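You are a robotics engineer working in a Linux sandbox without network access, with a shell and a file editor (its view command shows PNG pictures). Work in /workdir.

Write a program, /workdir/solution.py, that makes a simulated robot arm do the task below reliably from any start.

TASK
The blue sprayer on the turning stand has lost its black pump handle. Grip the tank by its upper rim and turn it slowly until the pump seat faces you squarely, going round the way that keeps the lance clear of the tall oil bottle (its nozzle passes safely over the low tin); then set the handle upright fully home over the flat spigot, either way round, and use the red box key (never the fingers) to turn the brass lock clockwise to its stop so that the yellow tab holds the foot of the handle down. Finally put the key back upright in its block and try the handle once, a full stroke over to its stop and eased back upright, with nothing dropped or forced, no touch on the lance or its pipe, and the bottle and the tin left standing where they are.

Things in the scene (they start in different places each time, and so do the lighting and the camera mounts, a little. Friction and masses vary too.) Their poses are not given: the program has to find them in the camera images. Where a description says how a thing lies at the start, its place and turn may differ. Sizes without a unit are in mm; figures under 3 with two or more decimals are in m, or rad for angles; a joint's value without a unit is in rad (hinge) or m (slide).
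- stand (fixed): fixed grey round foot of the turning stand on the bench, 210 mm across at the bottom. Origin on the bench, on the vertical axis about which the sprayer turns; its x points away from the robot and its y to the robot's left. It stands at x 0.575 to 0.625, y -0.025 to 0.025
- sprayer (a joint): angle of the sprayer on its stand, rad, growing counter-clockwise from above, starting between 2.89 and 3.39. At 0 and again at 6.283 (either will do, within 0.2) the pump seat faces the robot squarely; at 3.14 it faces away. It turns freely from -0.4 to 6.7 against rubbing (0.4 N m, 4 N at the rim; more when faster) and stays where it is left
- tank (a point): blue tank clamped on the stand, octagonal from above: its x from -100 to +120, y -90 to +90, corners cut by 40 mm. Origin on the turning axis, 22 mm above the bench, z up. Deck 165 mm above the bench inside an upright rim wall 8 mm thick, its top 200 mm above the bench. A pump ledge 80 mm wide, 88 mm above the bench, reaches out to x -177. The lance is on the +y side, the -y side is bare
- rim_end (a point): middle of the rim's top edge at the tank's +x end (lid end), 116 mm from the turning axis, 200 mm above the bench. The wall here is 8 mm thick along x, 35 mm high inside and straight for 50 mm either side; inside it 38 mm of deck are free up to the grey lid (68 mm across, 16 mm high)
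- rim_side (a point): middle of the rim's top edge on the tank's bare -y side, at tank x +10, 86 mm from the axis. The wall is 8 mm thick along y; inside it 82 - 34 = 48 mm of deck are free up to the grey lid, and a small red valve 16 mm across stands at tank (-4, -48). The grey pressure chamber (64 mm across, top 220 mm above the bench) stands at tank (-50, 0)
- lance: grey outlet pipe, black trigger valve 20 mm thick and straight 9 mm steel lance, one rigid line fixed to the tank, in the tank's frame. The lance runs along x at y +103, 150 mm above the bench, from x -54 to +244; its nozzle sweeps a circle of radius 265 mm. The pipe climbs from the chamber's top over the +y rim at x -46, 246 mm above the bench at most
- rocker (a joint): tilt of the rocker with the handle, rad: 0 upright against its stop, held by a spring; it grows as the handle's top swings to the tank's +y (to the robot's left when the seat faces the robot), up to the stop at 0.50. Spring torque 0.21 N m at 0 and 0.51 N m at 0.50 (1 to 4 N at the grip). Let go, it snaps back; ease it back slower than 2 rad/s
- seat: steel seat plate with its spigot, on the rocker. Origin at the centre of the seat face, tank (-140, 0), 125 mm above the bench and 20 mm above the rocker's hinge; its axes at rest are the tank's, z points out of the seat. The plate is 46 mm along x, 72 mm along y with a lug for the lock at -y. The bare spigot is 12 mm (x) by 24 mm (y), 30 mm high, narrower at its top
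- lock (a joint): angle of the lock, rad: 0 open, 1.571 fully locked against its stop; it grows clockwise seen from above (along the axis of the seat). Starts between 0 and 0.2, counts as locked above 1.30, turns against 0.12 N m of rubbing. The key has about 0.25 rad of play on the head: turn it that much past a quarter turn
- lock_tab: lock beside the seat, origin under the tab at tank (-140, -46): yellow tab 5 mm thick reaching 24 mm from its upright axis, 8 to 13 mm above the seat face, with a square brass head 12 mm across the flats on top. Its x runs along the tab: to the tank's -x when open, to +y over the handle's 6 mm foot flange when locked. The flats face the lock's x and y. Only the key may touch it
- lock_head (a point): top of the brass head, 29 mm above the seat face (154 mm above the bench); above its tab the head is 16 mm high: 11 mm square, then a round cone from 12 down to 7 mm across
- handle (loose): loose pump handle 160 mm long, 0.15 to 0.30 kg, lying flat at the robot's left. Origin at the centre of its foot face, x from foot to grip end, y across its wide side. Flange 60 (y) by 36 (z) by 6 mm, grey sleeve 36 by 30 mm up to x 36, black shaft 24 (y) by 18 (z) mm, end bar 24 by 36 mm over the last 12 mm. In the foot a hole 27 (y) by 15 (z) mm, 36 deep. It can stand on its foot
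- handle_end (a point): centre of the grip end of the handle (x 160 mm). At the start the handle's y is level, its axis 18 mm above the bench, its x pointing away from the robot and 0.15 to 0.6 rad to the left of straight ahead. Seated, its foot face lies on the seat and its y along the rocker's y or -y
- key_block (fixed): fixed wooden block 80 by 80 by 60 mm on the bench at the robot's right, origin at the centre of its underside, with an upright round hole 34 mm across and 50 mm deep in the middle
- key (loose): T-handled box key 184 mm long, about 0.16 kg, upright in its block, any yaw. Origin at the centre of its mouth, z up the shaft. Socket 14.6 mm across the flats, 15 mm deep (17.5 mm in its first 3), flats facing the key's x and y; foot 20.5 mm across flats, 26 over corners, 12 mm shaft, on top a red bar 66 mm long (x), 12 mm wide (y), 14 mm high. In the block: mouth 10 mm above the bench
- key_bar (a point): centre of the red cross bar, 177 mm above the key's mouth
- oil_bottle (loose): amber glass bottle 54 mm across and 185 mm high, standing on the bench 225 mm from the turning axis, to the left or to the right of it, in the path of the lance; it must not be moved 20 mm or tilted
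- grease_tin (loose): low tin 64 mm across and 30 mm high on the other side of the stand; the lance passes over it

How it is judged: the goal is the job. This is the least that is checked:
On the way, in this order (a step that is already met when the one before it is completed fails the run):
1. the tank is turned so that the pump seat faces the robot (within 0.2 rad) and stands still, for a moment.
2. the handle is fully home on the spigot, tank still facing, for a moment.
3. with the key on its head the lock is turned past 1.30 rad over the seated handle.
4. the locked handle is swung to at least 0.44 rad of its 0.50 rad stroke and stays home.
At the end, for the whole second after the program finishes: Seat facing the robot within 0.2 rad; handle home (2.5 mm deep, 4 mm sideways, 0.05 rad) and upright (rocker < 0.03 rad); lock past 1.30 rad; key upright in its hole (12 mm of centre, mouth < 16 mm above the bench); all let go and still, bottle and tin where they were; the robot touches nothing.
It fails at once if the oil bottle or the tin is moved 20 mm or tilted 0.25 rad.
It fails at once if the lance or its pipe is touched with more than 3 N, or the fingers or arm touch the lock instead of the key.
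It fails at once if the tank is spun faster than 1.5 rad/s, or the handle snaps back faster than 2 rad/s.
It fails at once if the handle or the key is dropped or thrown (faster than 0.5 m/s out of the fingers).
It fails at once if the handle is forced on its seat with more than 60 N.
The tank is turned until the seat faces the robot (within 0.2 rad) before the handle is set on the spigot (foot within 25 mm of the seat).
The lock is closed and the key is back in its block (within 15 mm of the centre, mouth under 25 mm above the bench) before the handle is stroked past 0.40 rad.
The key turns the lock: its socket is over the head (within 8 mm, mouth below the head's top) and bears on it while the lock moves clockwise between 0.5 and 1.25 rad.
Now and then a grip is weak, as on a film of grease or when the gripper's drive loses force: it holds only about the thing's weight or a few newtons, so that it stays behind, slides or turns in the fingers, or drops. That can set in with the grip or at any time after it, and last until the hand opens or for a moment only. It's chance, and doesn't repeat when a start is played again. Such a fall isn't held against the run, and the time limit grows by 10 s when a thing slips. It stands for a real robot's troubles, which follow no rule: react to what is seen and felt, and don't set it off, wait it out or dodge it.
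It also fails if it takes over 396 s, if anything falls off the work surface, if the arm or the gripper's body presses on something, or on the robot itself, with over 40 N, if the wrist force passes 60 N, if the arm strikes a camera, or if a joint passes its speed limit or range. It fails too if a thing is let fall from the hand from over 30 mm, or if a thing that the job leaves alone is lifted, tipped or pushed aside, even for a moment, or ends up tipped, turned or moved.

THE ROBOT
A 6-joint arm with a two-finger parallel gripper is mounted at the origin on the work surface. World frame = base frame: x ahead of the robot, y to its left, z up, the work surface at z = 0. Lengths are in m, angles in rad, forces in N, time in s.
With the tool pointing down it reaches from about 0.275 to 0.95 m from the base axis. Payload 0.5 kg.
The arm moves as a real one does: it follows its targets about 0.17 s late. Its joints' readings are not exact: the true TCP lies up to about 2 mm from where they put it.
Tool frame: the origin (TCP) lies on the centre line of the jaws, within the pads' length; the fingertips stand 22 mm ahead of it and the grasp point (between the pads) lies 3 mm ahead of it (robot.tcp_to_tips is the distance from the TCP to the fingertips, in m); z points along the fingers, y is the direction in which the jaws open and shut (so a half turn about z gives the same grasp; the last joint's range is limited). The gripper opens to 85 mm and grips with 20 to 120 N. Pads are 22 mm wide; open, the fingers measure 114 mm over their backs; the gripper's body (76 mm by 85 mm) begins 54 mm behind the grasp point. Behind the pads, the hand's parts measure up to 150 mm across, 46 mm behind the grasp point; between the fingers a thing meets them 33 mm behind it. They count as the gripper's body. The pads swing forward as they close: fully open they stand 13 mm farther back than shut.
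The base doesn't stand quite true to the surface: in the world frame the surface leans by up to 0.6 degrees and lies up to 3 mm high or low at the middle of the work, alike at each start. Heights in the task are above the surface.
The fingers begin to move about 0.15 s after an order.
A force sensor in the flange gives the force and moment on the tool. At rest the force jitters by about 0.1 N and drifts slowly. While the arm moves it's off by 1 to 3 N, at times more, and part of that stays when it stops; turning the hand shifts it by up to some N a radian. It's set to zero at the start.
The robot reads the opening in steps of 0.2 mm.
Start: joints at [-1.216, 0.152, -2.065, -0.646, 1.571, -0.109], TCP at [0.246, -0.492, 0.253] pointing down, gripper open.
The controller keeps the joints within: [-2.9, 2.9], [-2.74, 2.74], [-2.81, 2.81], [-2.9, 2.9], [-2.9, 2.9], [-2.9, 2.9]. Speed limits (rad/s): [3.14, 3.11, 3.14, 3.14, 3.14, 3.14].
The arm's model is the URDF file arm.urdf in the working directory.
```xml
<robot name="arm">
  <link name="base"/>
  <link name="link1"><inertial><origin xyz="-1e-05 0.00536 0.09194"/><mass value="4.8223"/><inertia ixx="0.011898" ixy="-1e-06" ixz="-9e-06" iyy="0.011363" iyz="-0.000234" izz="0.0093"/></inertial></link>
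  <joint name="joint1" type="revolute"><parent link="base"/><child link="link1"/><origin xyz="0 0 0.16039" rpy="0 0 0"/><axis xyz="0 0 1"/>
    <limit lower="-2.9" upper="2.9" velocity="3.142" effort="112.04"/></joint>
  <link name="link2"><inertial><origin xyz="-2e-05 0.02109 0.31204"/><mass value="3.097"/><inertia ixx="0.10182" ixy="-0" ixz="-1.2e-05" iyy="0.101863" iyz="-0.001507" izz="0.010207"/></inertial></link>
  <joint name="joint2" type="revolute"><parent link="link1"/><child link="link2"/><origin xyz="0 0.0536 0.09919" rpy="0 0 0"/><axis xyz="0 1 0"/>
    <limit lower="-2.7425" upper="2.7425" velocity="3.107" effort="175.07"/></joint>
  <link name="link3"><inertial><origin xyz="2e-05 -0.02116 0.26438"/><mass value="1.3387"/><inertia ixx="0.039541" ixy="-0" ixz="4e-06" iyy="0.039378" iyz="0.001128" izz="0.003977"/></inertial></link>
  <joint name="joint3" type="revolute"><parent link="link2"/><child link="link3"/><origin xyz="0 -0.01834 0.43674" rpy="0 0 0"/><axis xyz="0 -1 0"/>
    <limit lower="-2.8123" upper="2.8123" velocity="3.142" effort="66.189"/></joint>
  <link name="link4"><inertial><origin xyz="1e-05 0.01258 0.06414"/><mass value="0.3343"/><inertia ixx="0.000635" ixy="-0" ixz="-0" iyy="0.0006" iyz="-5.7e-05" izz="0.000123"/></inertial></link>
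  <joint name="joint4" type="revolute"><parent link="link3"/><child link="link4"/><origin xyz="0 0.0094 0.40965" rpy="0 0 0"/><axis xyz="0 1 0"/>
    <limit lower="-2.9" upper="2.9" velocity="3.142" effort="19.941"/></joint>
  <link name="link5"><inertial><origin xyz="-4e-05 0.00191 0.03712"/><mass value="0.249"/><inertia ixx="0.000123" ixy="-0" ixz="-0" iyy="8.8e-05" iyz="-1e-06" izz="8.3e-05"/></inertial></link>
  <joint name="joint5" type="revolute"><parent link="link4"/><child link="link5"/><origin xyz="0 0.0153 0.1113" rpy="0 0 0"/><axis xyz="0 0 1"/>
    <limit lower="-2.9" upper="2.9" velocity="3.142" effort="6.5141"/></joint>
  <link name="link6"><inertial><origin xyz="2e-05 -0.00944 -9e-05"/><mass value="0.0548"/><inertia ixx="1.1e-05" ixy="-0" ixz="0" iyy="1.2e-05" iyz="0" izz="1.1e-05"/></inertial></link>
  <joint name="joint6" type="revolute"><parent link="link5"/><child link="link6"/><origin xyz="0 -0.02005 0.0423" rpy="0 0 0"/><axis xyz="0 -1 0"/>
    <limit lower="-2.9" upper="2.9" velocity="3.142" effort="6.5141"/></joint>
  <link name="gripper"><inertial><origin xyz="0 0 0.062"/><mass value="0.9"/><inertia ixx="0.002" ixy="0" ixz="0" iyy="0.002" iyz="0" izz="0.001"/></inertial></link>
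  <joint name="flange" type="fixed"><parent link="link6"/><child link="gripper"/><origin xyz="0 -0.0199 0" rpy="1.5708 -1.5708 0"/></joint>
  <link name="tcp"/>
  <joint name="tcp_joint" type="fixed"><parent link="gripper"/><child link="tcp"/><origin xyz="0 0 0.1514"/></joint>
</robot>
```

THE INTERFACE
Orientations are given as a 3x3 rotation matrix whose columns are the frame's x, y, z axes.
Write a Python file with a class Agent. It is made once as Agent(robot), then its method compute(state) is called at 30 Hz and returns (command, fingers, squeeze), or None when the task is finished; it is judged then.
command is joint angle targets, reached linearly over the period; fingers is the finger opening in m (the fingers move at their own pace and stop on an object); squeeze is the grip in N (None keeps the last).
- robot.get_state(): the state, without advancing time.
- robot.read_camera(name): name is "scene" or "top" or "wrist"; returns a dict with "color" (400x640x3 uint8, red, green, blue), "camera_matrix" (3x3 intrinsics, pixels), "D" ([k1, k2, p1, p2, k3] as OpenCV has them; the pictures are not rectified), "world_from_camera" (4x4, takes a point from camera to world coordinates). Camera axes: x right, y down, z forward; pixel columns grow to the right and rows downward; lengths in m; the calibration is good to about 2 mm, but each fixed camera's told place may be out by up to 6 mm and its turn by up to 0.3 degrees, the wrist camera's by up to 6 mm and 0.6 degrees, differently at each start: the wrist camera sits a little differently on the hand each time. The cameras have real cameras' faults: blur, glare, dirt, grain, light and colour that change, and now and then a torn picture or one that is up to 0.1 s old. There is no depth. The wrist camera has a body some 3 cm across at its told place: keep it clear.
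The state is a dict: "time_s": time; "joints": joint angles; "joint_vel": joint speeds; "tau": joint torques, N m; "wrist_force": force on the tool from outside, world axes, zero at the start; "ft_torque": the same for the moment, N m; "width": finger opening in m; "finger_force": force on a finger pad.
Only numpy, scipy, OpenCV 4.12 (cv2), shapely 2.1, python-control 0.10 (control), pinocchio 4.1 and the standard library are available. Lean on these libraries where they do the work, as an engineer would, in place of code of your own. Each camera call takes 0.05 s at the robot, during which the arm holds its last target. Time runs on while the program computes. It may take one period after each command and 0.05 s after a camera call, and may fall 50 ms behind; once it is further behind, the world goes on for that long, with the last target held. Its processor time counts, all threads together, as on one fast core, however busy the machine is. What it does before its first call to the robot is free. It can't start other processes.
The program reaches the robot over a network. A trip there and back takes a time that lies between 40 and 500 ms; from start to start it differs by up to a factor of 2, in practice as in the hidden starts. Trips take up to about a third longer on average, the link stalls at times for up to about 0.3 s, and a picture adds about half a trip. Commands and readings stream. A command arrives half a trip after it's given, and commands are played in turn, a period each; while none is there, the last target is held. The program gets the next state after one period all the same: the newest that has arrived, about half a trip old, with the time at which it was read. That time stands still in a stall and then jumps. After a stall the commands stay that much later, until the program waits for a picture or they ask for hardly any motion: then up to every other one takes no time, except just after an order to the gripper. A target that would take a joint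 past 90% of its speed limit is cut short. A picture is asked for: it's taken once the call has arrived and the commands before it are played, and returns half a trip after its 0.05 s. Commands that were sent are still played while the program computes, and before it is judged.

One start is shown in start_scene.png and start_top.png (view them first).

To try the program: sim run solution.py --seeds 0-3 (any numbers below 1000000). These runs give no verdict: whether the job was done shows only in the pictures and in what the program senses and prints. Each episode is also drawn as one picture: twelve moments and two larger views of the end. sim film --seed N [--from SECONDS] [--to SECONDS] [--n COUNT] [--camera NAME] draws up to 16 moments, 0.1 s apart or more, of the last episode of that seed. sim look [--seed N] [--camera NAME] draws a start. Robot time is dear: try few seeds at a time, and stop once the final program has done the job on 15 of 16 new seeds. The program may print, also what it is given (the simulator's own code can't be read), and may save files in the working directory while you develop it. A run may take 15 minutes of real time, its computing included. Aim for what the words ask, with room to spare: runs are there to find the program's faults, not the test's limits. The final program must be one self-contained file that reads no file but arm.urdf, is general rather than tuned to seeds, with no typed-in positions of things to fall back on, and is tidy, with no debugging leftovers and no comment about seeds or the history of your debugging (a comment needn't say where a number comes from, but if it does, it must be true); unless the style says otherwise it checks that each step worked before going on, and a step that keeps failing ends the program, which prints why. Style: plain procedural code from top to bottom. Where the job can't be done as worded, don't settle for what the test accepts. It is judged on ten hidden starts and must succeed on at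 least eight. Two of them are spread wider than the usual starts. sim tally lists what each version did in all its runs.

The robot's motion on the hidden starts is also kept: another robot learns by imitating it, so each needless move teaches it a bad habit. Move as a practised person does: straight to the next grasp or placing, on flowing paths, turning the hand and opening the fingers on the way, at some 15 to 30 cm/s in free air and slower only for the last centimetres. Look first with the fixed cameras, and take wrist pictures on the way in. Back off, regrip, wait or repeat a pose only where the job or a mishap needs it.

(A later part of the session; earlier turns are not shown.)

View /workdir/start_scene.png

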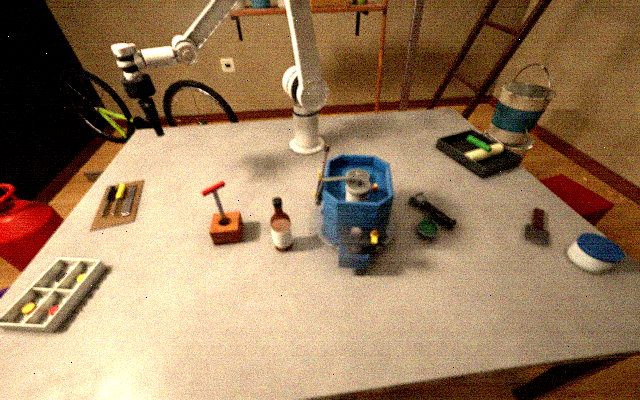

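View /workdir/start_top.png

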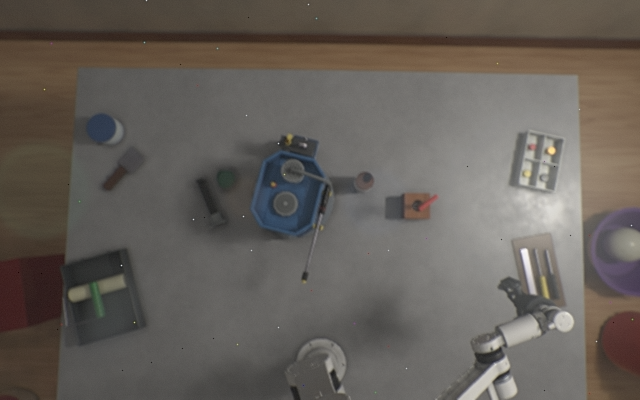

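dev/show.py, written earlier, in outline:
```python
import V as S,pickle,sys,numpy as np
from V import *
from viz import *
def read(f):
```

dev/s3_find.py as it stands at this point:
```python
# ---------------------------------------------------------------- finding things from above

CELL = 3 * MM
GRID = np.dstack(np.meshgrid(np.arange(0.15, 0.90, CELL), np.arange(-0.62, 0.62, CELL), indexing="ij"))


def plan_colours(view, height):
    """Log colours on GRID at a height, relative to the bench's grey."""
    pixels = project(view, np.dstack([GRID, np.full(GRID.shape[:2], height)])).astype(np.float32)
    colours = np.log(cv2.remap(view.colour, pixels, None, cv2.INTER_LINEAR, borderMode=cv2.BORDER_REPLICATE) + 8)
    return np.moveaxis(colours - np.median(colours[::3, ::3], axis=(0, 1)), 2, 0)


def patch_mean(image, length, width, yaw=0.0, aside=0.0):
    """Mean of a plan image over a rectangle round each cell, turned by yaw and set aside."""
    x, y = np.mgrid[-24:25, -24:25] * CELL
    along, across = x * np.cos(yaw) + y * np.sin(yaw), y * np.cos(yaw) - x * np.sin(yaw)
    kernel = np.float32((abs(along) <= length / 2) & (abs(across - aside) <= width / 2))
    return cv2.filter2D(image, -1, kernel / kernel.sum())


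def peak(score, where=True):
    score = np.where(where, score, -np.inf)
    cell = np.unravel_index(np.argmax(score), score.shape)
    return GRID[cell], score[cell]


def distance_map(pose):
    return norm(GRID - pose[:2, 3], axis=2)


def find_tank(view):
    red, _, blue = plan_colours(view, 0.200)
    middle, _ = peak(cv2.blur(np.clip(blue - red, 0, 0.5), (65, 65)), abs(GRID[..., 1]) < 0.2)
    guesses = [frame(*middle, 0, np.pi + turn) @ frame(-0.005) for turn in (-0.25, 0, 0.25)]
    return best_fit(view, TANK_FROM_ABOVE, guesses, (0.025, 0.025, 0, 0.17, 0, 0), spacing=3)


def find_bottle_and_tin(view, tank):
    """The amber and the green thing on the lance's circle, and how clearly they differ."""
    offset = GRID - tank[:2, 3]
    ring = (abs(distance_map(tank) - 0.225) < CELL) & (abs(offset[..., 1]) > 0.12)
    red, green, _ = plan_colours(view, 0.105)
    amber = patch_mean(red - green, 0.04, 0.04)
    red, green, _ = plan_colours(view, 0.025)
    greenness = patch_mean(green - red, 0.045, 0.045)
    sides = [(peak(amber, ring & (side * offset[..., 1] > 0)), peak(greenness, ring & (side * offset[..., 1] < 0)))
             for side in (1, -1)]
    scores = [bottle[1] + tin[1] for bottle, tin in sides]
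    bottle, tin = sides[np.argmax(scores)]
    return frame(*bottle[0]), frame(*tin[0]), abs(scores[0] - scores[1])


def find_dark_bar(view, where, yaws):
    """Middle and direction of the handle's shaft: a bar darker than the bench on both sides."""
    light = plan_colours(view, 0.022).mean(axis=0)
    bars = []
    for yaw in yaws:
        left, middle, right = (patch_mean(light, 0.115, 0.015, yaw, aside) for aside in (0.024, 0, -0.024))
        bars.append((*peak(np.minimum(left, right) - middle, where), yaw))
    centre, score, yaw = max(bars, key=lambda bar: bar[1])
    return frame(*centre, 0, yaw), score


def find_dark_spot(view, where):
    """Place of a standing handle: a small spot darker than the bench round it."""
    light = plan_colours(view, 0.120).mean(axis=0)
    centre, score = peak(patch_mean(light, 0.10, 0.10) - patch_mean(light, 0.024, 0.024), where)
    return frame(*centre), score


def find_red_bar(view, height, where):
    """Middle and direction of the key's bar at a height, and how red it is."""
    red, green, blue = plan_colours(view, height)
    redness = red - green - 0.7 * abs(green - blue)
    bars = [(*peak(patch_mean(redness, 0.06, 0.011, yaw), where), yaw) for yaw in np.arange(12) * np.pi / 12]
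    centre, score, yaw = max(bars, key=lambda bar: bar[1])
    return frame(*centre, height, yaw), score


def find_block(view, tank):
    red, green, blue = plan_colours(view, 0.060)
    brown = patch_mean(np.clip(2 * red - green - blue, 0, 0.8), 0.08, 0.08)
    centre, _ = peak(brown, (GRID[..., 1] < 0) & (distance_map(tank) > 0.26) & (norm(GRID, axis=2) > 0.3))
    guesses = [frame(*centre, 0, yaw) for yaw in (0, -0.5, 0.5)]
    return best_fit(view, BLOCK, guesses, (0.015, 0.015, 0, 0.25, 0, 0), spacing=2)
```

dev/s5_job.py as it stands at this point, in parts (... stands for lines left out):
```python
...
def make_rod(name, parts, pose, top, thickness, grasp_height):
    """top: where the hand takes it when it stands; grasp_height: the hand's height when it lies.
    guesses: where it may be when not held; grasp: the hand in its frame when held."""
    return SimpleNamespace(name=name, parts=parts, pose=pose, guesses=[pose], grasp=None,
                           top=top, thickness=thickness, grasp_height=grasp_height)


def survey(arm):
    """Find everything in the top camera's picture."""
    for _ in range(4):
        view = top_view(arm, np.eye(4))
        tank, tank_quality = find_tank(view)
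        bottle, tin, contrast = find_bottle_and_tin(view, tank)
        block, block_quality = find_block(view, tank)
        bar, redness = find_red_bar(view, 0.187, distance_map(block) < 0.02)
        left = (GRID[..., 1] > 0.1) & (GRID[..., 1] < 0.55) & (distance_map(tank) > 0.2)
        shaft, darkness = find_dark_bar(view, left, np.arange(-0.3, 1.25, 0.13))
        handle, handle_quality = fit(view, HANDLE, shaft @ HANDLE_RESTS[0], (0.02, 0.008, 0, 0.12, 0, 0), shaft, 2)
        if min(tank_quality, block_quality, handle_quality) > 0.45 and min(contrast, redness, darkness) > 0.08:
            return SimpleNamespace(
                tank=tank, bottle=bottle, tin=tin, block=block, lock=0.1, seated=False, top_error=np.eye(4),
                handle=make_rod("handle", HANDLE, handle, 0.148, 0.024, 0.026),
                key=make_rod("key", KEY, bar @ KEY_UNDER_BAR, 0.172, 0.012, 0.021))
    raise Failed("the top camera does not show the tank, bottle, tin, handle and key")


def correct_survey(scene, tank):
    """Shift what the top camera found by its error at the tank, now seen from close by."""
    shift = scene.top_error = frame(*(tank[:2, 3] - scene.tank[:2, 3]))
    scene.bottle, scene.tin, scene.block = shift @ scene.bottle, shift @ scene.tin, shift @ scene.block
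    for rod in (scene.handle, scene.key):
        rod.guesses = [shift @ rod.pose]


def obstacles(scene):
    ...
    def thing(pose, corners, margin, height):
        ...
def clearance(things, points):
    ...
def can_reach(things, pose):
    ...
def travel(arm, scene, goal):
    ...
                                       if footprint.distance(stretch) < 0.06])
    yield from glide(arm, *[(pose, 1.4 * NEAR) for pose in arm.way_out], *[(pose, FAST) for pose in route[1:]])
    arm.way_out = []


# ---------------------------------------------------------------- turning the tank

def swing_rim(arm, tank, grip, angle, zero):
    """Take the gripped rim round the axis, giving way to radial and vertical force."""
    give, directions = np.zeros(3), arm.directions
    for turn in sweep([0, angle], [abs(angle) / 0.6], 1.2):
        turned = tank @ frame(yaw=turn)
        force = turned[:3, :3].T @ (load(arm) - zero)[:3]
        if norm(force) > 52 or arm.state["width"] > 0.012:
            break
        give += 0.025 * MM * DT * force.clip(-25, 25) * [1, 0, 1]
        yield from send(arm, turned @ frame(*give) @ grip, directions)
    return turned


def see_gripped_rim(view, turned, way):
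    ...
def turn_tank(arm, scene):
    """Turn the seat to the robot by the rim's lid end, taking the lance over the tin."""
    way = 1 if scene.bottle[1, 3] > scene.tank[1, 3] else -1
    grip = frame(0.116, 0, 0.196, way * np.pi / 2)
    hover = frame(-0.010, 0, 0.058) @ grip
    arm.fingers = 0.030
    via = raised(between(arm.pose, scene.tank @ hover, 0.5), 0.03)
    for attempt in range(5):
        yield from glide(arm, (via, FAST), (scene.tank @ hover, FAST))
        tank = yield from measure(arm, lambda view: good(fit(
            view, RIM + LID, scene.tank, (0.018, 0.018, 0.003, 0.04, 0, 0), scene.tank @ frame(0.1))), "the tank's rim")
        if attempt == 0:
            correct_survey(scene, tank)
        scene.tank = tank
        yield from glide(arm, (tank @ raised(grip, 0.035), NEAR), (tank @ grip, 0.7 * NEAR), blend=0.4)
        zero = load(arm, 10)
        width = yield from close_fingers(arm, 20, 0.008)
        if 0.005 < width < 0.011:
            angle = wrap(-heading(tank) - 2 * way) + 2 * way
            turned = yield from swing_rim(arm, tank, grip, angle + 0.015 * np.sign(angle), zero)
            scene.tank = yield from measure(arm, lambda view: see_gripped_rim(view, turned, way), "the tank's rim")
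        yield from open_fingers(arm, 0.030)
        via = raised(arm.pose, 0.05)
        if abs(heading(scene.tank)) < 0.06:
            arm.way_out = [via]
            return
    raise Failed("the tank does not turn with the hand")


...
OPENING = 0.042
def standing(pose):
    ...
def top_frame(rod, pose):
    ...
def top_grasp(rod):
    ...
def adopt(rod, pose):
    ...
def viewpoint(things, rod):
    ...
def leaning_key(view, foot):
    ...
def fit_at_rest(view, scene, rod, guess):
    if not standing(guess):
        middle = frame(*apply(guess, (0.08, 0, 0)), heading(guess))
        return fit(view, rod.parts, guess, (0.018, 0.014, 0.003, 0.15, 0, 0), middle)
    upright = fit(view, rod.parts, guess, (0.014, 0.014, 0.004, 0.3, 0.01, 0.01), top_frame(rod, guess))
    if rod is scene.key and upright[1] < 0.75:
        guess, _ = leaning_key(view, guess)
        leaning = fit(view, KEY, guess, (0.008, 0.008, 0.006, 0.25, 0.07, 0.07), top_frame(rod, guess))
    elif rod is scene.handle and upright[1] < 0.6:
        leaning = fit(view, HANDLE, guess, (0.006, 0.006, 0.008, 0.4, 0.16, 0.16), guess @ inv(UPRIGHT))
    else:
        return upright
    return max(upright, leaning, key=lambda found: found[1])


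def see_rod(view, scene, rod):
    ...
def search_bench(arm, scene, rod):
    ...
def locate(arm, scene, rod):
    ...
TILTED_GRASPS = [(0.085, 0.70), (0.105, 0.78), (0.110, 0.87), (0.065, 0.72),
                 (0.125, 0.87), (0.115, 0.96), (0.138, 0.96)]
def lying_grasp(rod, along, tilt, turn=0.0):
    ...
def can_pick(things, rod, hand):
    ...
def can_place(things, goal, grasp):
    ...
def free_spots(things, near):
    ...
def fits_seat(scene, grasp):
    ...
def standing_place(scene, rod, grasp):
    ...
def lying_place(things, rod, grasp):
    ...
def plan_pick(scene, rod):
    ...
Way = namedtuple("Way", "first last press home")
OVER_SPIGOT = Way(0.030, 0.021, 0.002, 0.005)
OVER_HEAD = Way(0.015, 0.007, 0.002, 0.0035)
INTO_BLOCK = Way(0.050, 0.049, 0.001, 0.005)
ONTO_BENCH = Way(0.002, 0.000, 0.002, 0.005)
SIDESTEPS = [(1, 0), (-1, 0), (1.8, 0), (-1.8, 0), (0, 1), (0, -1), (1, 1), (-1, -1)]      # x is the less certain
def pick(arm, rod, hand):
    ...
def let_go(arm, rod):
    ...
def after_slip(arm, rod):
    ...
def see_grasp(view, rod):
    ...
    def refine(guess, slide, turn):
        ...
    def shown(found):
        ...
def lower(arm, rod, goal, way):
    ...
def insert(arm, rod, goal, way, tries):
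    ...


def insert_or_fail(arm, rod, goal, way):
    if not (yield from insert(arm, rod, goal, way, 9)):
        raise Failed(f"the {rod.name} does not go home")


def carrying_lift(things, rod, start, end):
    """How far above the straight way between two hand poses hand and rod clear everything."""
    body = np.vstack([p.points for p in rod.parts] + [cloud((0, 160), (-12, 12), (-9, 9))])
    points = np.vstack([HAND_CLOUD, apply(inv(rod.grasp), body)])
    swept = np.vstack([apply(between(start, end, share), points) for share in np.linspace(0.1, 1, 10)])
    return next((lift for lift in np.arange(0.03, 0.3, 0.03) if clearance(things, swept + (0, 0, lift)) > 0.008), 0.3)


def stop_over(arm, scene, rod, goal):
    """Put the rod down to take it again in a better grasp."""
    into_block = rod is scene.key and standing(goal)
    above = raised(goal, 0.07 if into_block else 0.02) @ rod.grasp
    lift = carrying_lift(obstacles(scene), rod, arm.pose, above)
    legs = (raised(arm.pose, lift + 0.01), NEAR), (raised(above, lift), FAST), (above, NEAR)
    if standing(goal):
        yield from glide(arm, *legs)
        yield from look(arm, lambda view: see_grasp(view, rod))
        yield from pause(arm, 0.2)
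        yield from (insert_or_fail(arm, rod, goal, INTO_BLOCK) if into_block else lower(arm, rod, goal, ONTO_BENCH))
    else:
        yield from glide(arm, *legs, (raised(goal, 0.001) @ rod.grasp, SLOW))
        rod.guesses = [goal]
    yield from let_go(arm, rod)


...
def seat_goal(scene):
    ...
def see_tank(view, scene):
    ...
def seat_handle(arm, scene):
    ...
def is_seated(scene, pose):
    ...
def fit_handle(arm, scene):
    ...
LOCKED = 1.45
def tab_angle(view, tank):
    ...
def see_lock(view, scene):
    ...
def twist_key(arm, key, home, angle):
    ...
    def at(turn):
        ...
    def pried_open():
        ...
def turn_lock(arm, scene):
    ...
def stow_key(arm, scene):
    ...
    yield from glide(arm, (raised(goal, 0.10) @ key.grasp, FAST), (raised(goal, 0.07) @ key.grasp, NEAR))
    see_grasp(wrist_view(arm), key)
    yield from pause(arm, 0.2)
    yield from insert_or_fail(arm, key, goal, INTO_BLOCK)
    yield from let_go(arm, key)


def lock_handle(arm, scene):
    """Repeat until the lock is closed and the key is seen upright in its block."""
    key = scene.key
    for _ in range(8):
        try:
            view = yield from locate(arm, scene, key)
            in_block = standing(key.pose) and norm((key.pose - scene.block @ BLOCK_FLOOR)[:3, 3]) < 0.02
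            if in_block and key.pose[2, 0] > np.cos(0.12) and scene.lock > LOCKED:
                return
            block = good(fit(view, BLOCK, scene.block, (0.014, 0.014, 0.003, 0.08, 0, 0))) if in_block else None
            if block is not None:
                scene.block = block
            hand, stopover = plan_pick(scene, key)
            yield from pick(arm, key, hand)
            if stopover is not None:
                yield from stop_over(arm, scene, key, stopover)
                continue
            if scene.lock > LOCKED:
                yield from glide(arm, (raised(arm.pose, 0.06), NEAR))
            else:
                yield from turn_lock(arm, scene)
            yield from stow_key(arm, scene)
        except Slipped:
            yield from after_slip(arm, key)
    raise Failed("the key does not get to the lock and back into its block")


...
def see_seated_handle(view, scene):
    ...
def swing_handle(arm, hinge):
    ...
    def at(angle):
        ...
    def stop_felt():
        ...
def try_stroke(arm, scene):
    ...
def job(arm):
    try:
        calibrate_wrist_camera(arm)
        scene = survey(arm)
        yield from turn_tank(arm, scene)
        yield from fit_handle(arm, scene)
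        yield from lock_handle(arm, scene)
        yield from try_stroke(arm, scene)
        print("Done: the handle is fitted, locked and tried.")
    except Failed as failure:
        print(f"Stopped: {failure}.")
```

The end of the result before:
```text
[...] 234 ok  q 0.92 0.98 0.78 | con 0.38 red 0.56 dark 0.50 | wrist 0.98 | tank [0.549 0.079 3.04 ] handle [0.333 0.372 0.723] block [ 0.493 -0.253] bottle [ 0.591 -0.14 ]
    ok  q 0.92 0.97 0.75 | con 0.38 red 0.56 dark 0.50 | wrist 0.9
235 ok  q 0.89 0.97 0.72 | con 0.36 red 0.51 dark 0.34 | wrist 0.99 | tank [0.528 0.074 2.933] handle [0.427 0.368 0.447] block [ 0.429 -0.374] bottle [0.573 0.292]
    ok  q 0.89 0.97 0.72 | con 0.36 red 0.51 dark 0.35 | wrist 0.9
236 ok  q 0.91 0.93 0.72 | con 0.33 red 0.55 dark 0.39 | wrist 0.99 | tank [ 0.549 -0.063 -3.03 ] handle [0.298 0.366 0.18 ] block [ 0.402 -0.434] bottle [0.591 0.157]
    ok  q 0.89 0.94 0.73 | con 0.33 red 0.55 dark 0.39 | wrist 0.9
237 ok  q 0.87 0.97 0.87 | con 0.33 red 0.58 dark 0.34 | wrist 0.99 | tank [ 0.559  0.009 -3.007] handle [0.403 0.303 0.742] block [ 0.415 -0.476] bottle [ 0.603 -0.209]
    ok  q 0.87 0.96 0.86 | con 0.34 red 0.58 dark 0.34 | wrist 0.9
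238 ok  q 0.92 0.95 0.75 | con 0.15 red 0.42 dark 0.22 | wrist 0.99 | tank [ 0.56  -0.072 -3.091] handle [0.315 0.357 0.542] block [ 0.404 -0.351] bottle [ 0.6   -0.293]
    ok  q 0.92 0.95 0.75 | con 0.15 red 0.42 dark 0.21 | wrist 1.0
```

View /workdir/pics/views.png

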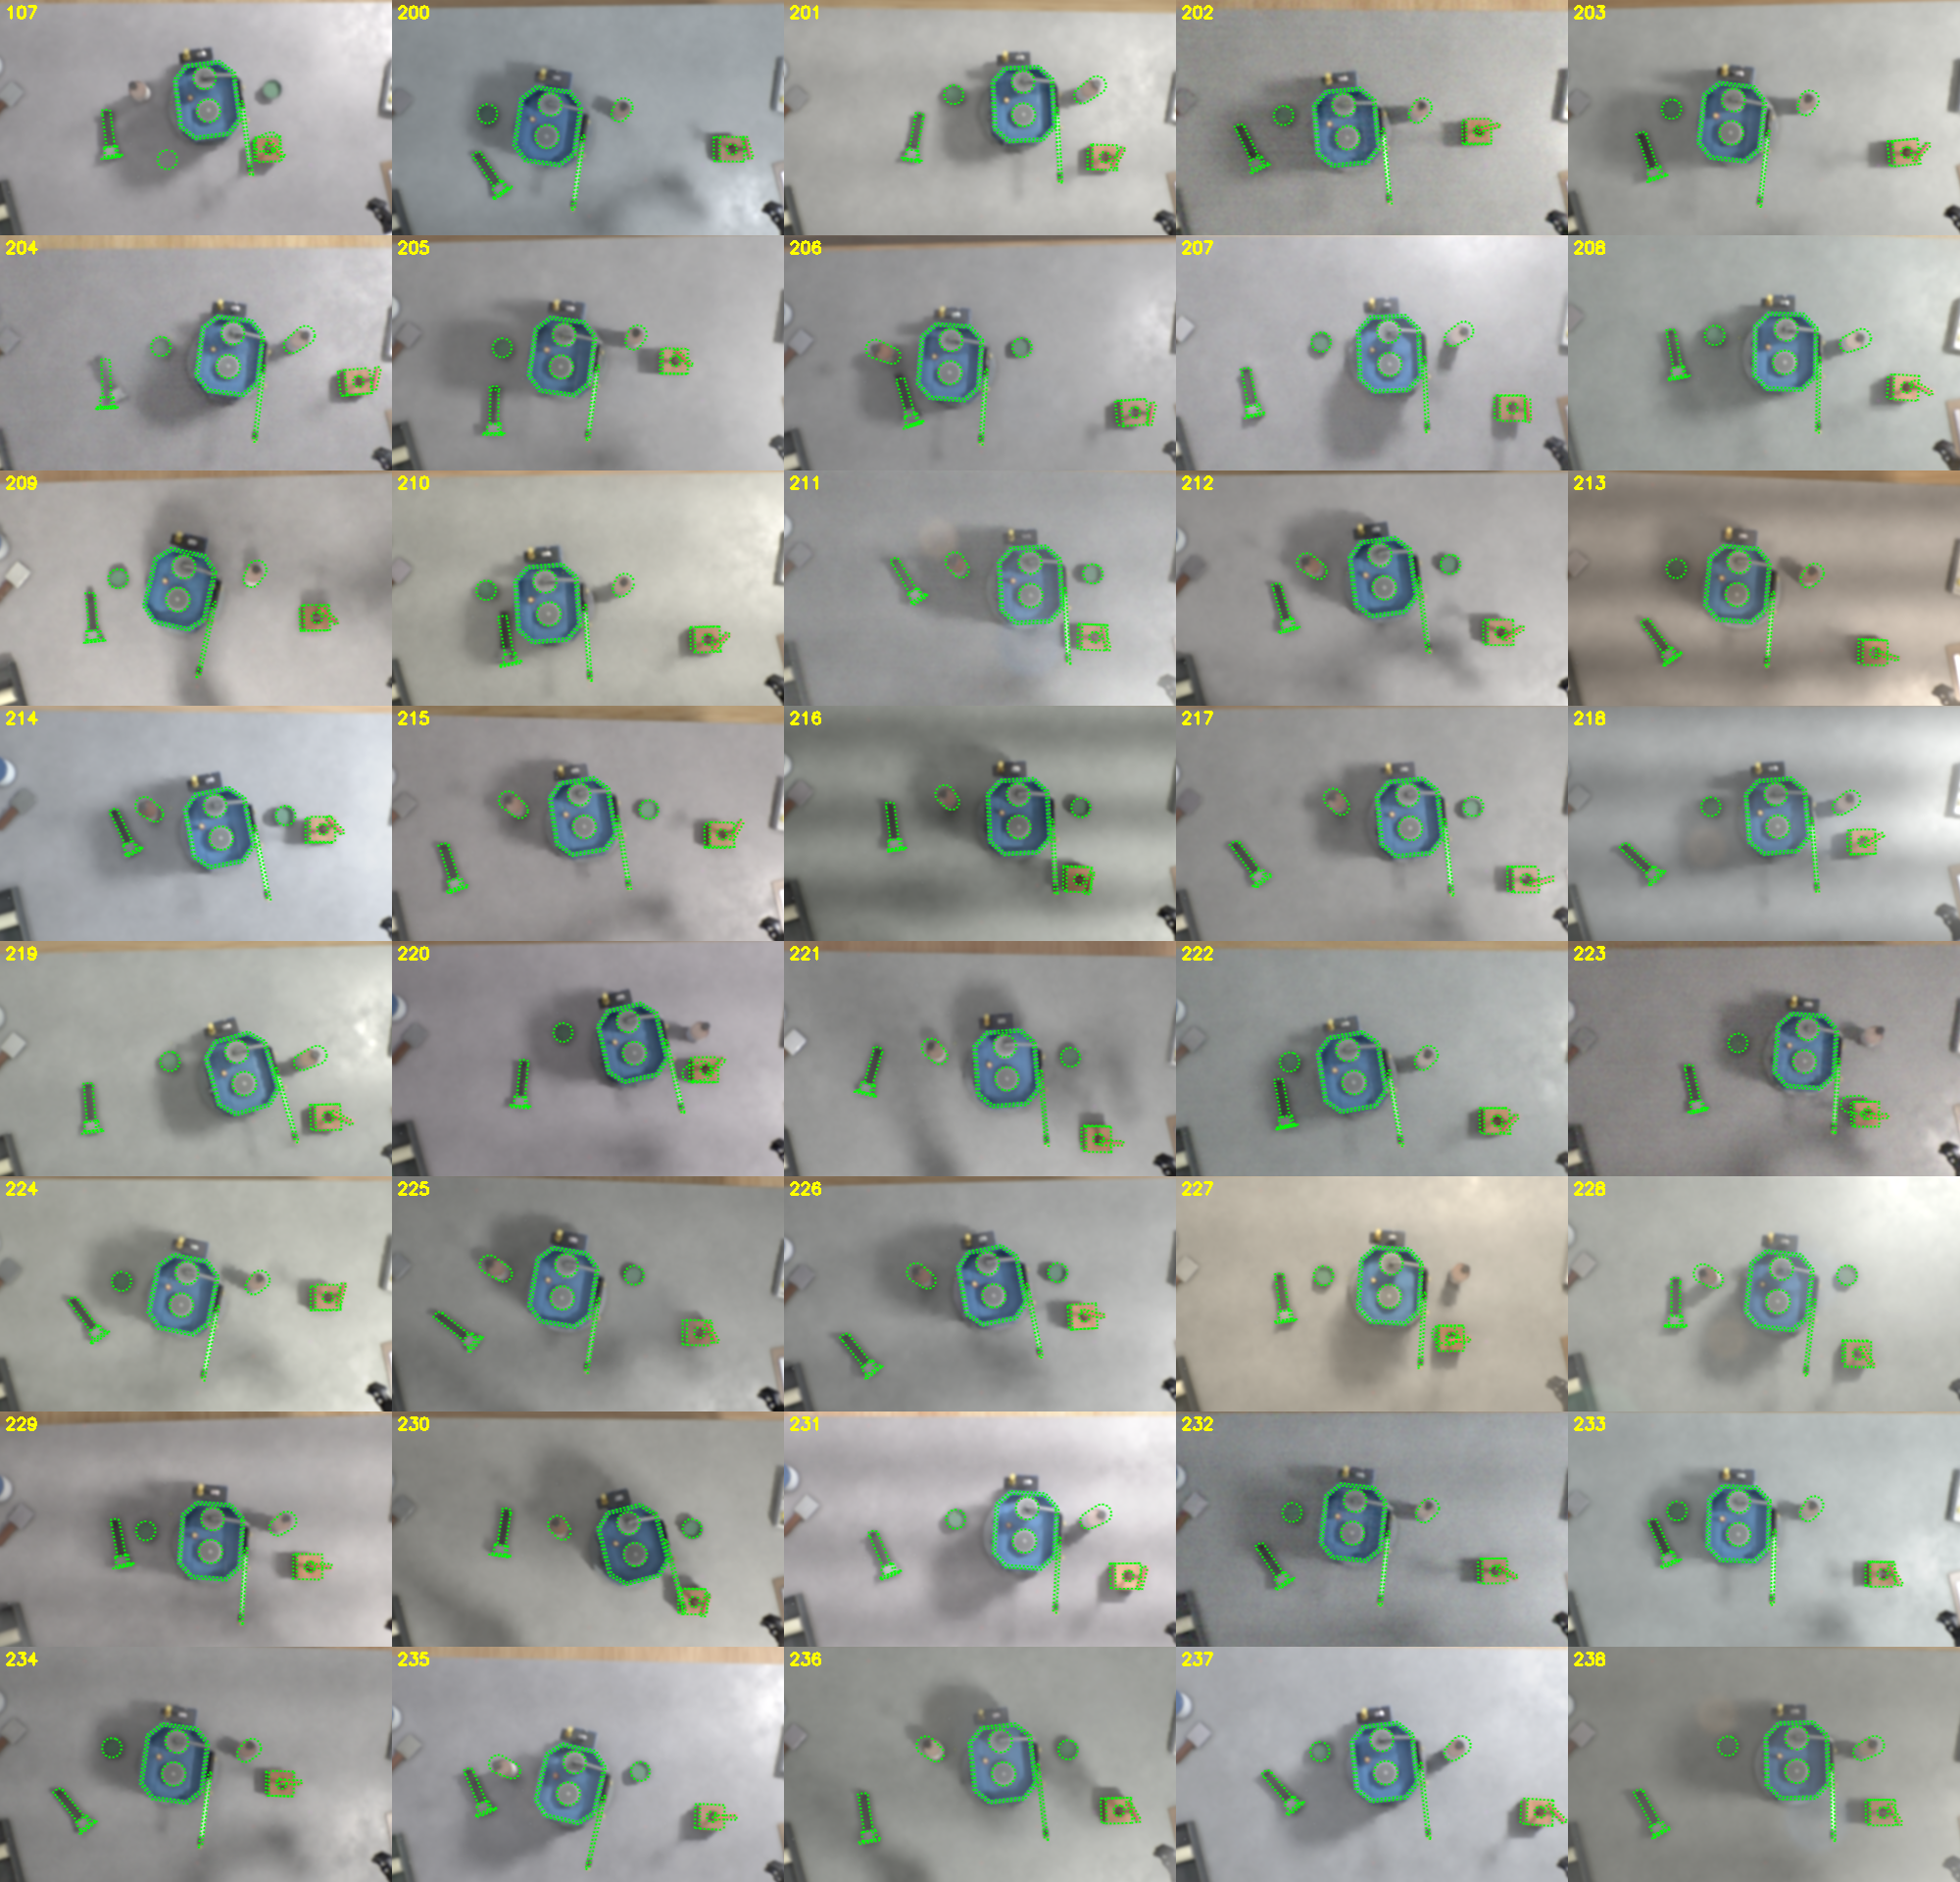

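```bash
cd /workdir/dev; cat > t37.py <<'E'
from show import *
import glob
from multiprocessing import Pool
np.set_printoptions(suppress=True,linewidth=220,precision=2)
def pics():
    for fn in sorted(glob.glob('../data/q_*')): yield fn[-7:-4],pickle.load(open(fn,'rb'))['top'][0]
def one(a):
    name,pic=a; view=make_view(pic,BENCH_FROM_BASE@pic['world_from_camera']); tank,_=find_tank(view); block,_=find_block(view,tank)
    offset = GRID - tank[:2, 3]
    ring = (abs(distance_map(tank) - 0.225) < CELL) & (abs(offset[..., 1]) > 0.12)&(distance_map(block)>.09)
    red, green, _ = plan_colours(view, 0.105); amber = patch_mean(red - green, 0.04, 0.04)
    red, green, _ = plan_colours(view, 0.025); gr = patch_mean(green - red, 0.045, 0.045)
    sc=np.array([[peak(amber, ring & (side * offset[..., 1] > 0))[1], peak(gr, ring & (side * offset[..., 1] < 0))[1]] for side in (1,-1)])
    red, green, blue = plan_colours(view, 0.060); brown = patch_mean(np.clip(2 * red - green - blue, 0, 0.8), 0.08, 0.08)
    w=(GRID[..., 1] < 0) & (distance_map(tank) > 0.2) & (norm(GRID, axis=2) > 0.3)
    b=peak(brown,w); o=peak(brown,w&(distance_map(block)>.1))
    return '%s L %s R %s  brown %.2f other %.2f at %s blockdist %.3f'%(name,sc[0],sc[1],b[1],o[1],o[0],norm((block-tank)[:2,3]))
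if __name__=='__main__':
    with Pool(4) as P_: print('\n'.join(P_.map(one,list(pics()))))
    D=dict(pics()); ims=[]
    for n,(u,v) in (('204',(165,170)),('210',(170,185)),('211',(190,125))):
        c=D[n]['color'][v:v+100,u:u+100,::-1].astype(float); ims.append(cv2.resize((255*(c-c.min())/(c.max()-c.min())).astype(np.uint8),None,fx=5,fy=5,interpolation=cv2.INTER_CUBIC))
    sheet(ims,'views.png',3)
E
OMP_NUM_THREADS=1 python t37.py
```

View /workdir/pics/views.png

```text
107 L [0.09 0.26] R [-0.  0.]  brown 0.74 other 0.20 at [ 0.37 -0.62] blockdist 0.249
200 L [0.01 0.  ] R [0.13 0.23]  brown 0.69 other 0.13 at [ 0.59 -0.11] blockdist 0.585
201 L [-0.  0.] R [0.12 0.26]  brown 0.72 other 0.19 at [ 0.37 -0.62] blockdist 0.319
202 L [0.01 0.02] R [0.12 0.24]  brown 0.76 other 0.21 at [ 0.37 -0.62] blockdist 0.414
203 L [-0.01  0.01] R [0.1  0.25]  brown 0.72 other 0.21 at [ 0.37 -0.62] blockdist 0.542
204 L [0.01 0.  ] R [0.09 0.14]  brown 0.69 other 0.18 at [ 0.37 -0.62] blockdist 0.418
205 L [-0.    0.01] R [0.1  0.24]  brown 0.67 other 0.14 at [ 0.37 -0.62] blockdist 0.347
206 L [0.21 0.23] R [-0.    0.02]  brown 0.55 other 0.19 at [ 0.37 -0.62] blockdist 0.592
207 L [0.01 0.01] R [0.06 0.23]  brown 0.66 other 0.23 at [ 0.37 -0.62] blockdist 0.433
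208 L [0.   0.01] R [0.12 0.21]  brown 0.74 other 0.26 at [ 0.37 -0.62] blockdist 0.410
209 L [0. 0.] R [0.11 0.31]  brown 0.72 other 0.21 at [ 0.37 -0.62] blockdist 0.424
210 L [-0.    0.01] R [0.1  0.27]  brown 0.66 other 0.15 at [ 0.37 -0.62] blockdist 0.506
211 L [0.15 0.17] R [0.01 0.  ]  brown 0.58 other 0.10 at [ 0.36 -0.62] blockdist 0.270
212 L [0.19 0.27] R [-0.  0.]  brown 0.67 other 0.12 at [ 0.37 -0.62] blockdist 0.405
213 L [0.   0.01] R [0.11 0.22]  brown 0.65 other 0.14 at [ 0.62 -0.13] blockdist 0.482
214 L [0.19 0.27] R [0. 0.]  brown 0.68 other 0.19 at [ 0.37 -0.62] blockdist 0.330
215 L [0.14 0.28] R [-0.  0.]  brown 0.73 other 0.11 at [ 0.6  -0.51] blockdist 0.457
216 L [0.18 0.23] R [-0.    0.01]  brown 0.77 other 0.24 at [ 0.37 -0.62] blockdist 0.288
217 L [0.16 0.21] R [0.01 0.  ]  brown 0.52 other 0.11 at [ 0.36 -0.55] blockdist 0.418
218 L [0.04 0.02] R [0.07 0.16]  brown 0.60 other 0.12 at [ 0.37 -0.62] blockdist 0.293
219 L [-0.  0.] R [0.14 0.24]  brown 0.71 other 0.23 at [ 0.37 -0.62] blockdist 0.316
220 L [-0.    0.01] R [0.08 0.25]  brown 0.74 other 0.10 at [ 0.64 -0.31] blockdist 0.257
221 L [0.12 0.21] R [-0.    0.01]  brown 0.75 other 0.27 at [ 0.36 -0.62] blockdist 0.372
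222 L [0.02 0.01] R [0.08 0.24]  brown 0.77 other 0.19 at [ 0.22 -0.62] blockdist 0.471
223 L [0.01 0.01] R [0.11 0.21]  brown 0.73 other 0.12 at [ 0.64 -0.33] blockdist 0.283
224 L [-0.    0.01] R [0.12 0.23]  brown 0.70 other 0.16 at [ 0.38 -0.62] blockdist 0.452
225 L [0.17 0.21] R [-0.  0.]  brown 0.64 other 0.20 at [ 0.37 -0.62] blockdist 0.446
226 L [0.2  0.25] R [0. 0.]  brown 0.76 other 0.15 at [ 0.38 -0.62] blockdist 0.310
227 L [0.   0.01] R [0.11 0.25]  brown 0.75 other 0.26 at [ 0.36 -0.62] blockdist 0.257
228 L [0.13 0.11] R [0. 0.]  brown 0.57 other 0.18 at [ 0.36 -0.62] blockdist 0.315
229 L [-0.    0.01] R [0.09 0.22]  brown 0.77 other 0.17 at [ 0.37 -0.62] blockdist 0.319
230 L [0.17 0.3 ] R [-0.  0.]  brown 0.70 other 0.23 at [ 0.38 -0.62] blockdist 0.281
231 L [0.   0.01] R [0.07 0.24]  brown 0.71 other 0.21 at [ 0.38 -0.62] blockdist 0.359
232 L [0.02 0.01] R [0.09 0.25]  brown 0.70 other 0.18 at [ 0.36 -0.62] blockdist 0.469
233 L [0.01 0.  ] R [0.11 0.21]  brown 0.71 other 0.13 at [ 0.37 -0.62] blockdist 0.479
234 L [-0.    0.01] R [0.12 0.26]  brown 0.75 other 0.13 at [ 0.6  -0.14] blockdist 0.336
235 L [0.12 0.25] R [-0.    0.01]  brown 0.67 other 0.25 at [ 0.37 -0.62] blockdist 0.459
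236 L [0.11 0.23] R [0.01 0.  ]  brown 0.74 other 0.23 at [ 0.38 -0.62] blockdist 0.399
237 L [-0.    0.01] R [0.13 0.21]  brown 0.76 other 0.29 at [ 0.37 -0.62] blockdist 0.505
238 L [0.03 0.03] R [0.1  0.12]  brown 0.55 other 0.11 at [ 0.36 -0.62] blockdist 0.320
```

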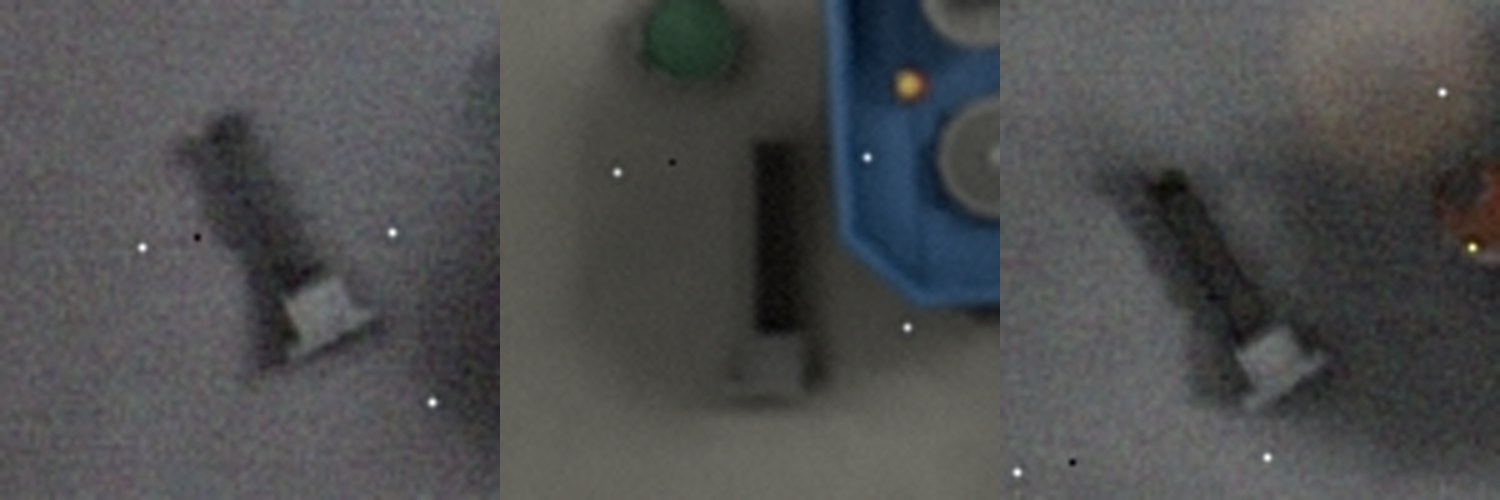

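```bash
cd /workdir/dev; python - <<'E'
def rep(a,b):
    global s
    assert s.count(a)==1,a
    s=s.replace(a,b)
s=open('s3_find.py').read()
rep('def find_bottle_and_tin(view, tank):','def find_bottle_and_tin(view, tank, block):')
rep('& (abs(offset[..., 1]) > 0.12)','& (abs(offset[..., 1]) > 0.12) & (distance_map(block) > 0.09)')
rep('(distance_map(tank) > 0.26)','(distance_map(tank) > 0.18)')
rep('''def find_dark_spot''','''def find_handle(view, tank):
    """The handle as it lies at the start. Its shadow can pull the dark bar aside."""
    left = (GRID[..., 1] > 0.1) & (GRID[..., 1] < 0.55) & (distance_map(tank) > 0.16)
    shaft, darkness = find_dark_bar(view, left, np.arange(-0.55, 1.3, 0.13))
    guesses = [shaft @ frame(yaw=turn) @ HANDLE_RESTS[0] for turn in (0, -0.25, 0.25)]
    return *best_fit(view, HANDLE, guesses, (0.02, 0.012, 0, 0.13, 0, 0), about=shaft, spacing=2), darkness


def find_dark_spot''')
open('s3_find.py','w').write(s)
s=open('s5_job.py').read()
old=s[s.index('        bottle, tin, contrast ='):s.index('            return SimpleNamespace(\n                tank=tank')]
rep(old,'''        block, block_quality = find_block(view, tank)
        bottle, tin, contrast = find_bottle_and_tin(view, tank, block)
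        bar, redness = find_red_bar(view, 0.187, distance_map(block) < 0.02)
        handle, handle_quality, darkness = find_handle(view, tank)
        if min(tank_quality, block_quality) > 0.5 and handle_quality > 0.3 and min(contrast, redness, darkness) > 0.07:
''')
rep('''        return fit(view, rod.parts, guess, (0.018, 0.014, 0.003, 0.15, 0, 0), middle)
''','''        spread = (0.018, 0.014, 0.003, 0.15, 0, 0)
        found = fit(view, rod.parts, guess, spread, middle)
        if found[1] > 0.65:
            return found
        around = [middle @ frame(0, y, 0, yaw) @ inv(middle) @ guess
                  for y, yaw in product((-0.015, 0.015), (-0.25, 0, 0.25))]
        return max(found, best_fit(view, rod.parts, around, spread, about=middle), key=lambda found: found[1])
''')
rep('''    """Turn the seat to the robot by the rim's lid end, taking the lance over the tin."""
    way = 1 if scene.bottle[1, 3] > scene.tank[1, 3] else -1
''','''    """Turn the seat to the robot by the rim's lid end."""
    way = way_round(scene)
''')
rep('''def swing_rim(''','''def way_round(scene):
    """+1 (counter-clockwise) takes the lance round the right side, -1 round the left: always over the tin."""
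    return 1 if scene.bottle[1, 3] > scene.tank[1, 3] else -1


def swing_rim(''')
rep('''    into_block = rod is scene.key and standing(goal)
''','''    into_block = in_block(scene, goal)
''')
rep('''def carrying_lift(''','''def in_block(scene, pose):
    return standing(pose) and norm((pose - scene.block @ BLOCK_FLOOR)[:3, 3]) < 0.02


def carrying_lift(''')
rep('''            in_block = standing(key.pose) and norm((key.pose - scene.block @ BLOCK_FLOOR)[:3, 3]) < 0.02
            if in_block and key.pose[2, 0] > np.cos(0.12) and scene.lock > LOCKED:
                return
            block = good(fit(view, BLOCK, scene.block, (0.014, 0.014, 0.003, 0.08, 0, 0))) if in_block else None
            if block is not None:
                scene.block = block
''','''            if scene.lock > LOCKED and in_block(scene, key.pose) and key.pose[2, 0] > np.cos(0.12):
                return
            see_block(view, scene)
''')
rep('''def lock_handle(''','''def see_block(view, scene):
    if in_block(scene, scene.key.pose):
        block = good(fit(view, BLOCK, scene.block, (0.014, 0.014, 0.003, 0.08, 0, 0)))
        scene.block = scene.block if block is None else block


def clear_key_from_lance(arm, scene):
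    """If the key stands where the lance has to pass, stand it on the bench further out."""
    def swept(pose, margin):
        return way_round(scene) > 0 and standing(pose) and norm((pose - scene.tank)[:2, 3]) < 0.265 + margin

    key = scene.key
    if not swept(key.pose, 0.018):
        return
    for _ in range(5):
        try:
            see_block((yield from locate(arm, scene, key)), scene)
            if not swept(key.pose, 0.04):
                return
            spots = (frame(*spot[:3, 3], heading(top_grasp(key))) @ UPRIGHT
                     for spot in free_spots(obstacles(scene), key.pose))
            goal = next((spot for spot in spots if not swept(spot, 0.06)), None)
            if goal is None:
                break
            yield from pick(arm, key, top_grasp(key))
            yield from stop_over(arm, scene, key, goal)
        except Slipped:
            yield from after_slip(arm, key)
    raise Failed("the key cannot be taken out of the lance's way")


def lock_handle(''')
rep('''        yield from turn_tank(arm, scene)
''','''        yield from clear_key_from_lance(arm, scene)
        yield from turn_tank(arm, scene)
''')
open('s5_job.py','w').write(s)
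E
grep -n "def correct_survey" -A8 s5_job.py; grep -n "^def turn_tank" -A14 s5_job.py
```

```text
27:def correct_survey(scene, tank):
28-    """Shift what the top camera found by its error at the tank, now seen from close by."""
29-    shift = scene.top_error = frame(*(tank[:2, 3] - scene.tank[:2, 3]))
30-    scene.bottle, scene.tin, scene.block = shift @ scene.bottle, shift @ scene.tin, shift @ scene.block
31-    for rod in (scene.handle, scene.key):
32-        rod.guesses = [shift @ rod.pose]
33-
34-
35-def obstacles(scene):
113:def turn_tank(arm, scene):
114-    """Turn the seat to the robot by the rim's lid end."""
115-    way = way_round(scene)
116-    grip = frame(0.116, 0, 0.196, way * np.pi / 2)
117-    hover = frame(-0.010, 0, 0.058) @ grip
118-    arm.fingers = 0.030
119-    via = raised(between(arm.pose, scene.tank @ hover, 0.5), 0.03)
120-    for attempt in range(5):
121-        yield from glide(arm, (via, FAST), (scene.tank @ hover, FAST))
122-        tank = yield from measure(arm, lambda view: good(fit(
123-            view, RIM + LID, scene.tank, (0.018, 0.018, 0.003, 0.04, 0, 0), scene.tank @ frame(0.1))), "the tank's rim")
124-        if attempt == 0:
125-            correct_survey(scene, tank)
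126-        scene.tank = tank
127-        yield from glide(arm, (tank @ raised(grip, 0.035), NEAR), (tank @ grip, 0.7 * NEAR), blend=0.4)
```

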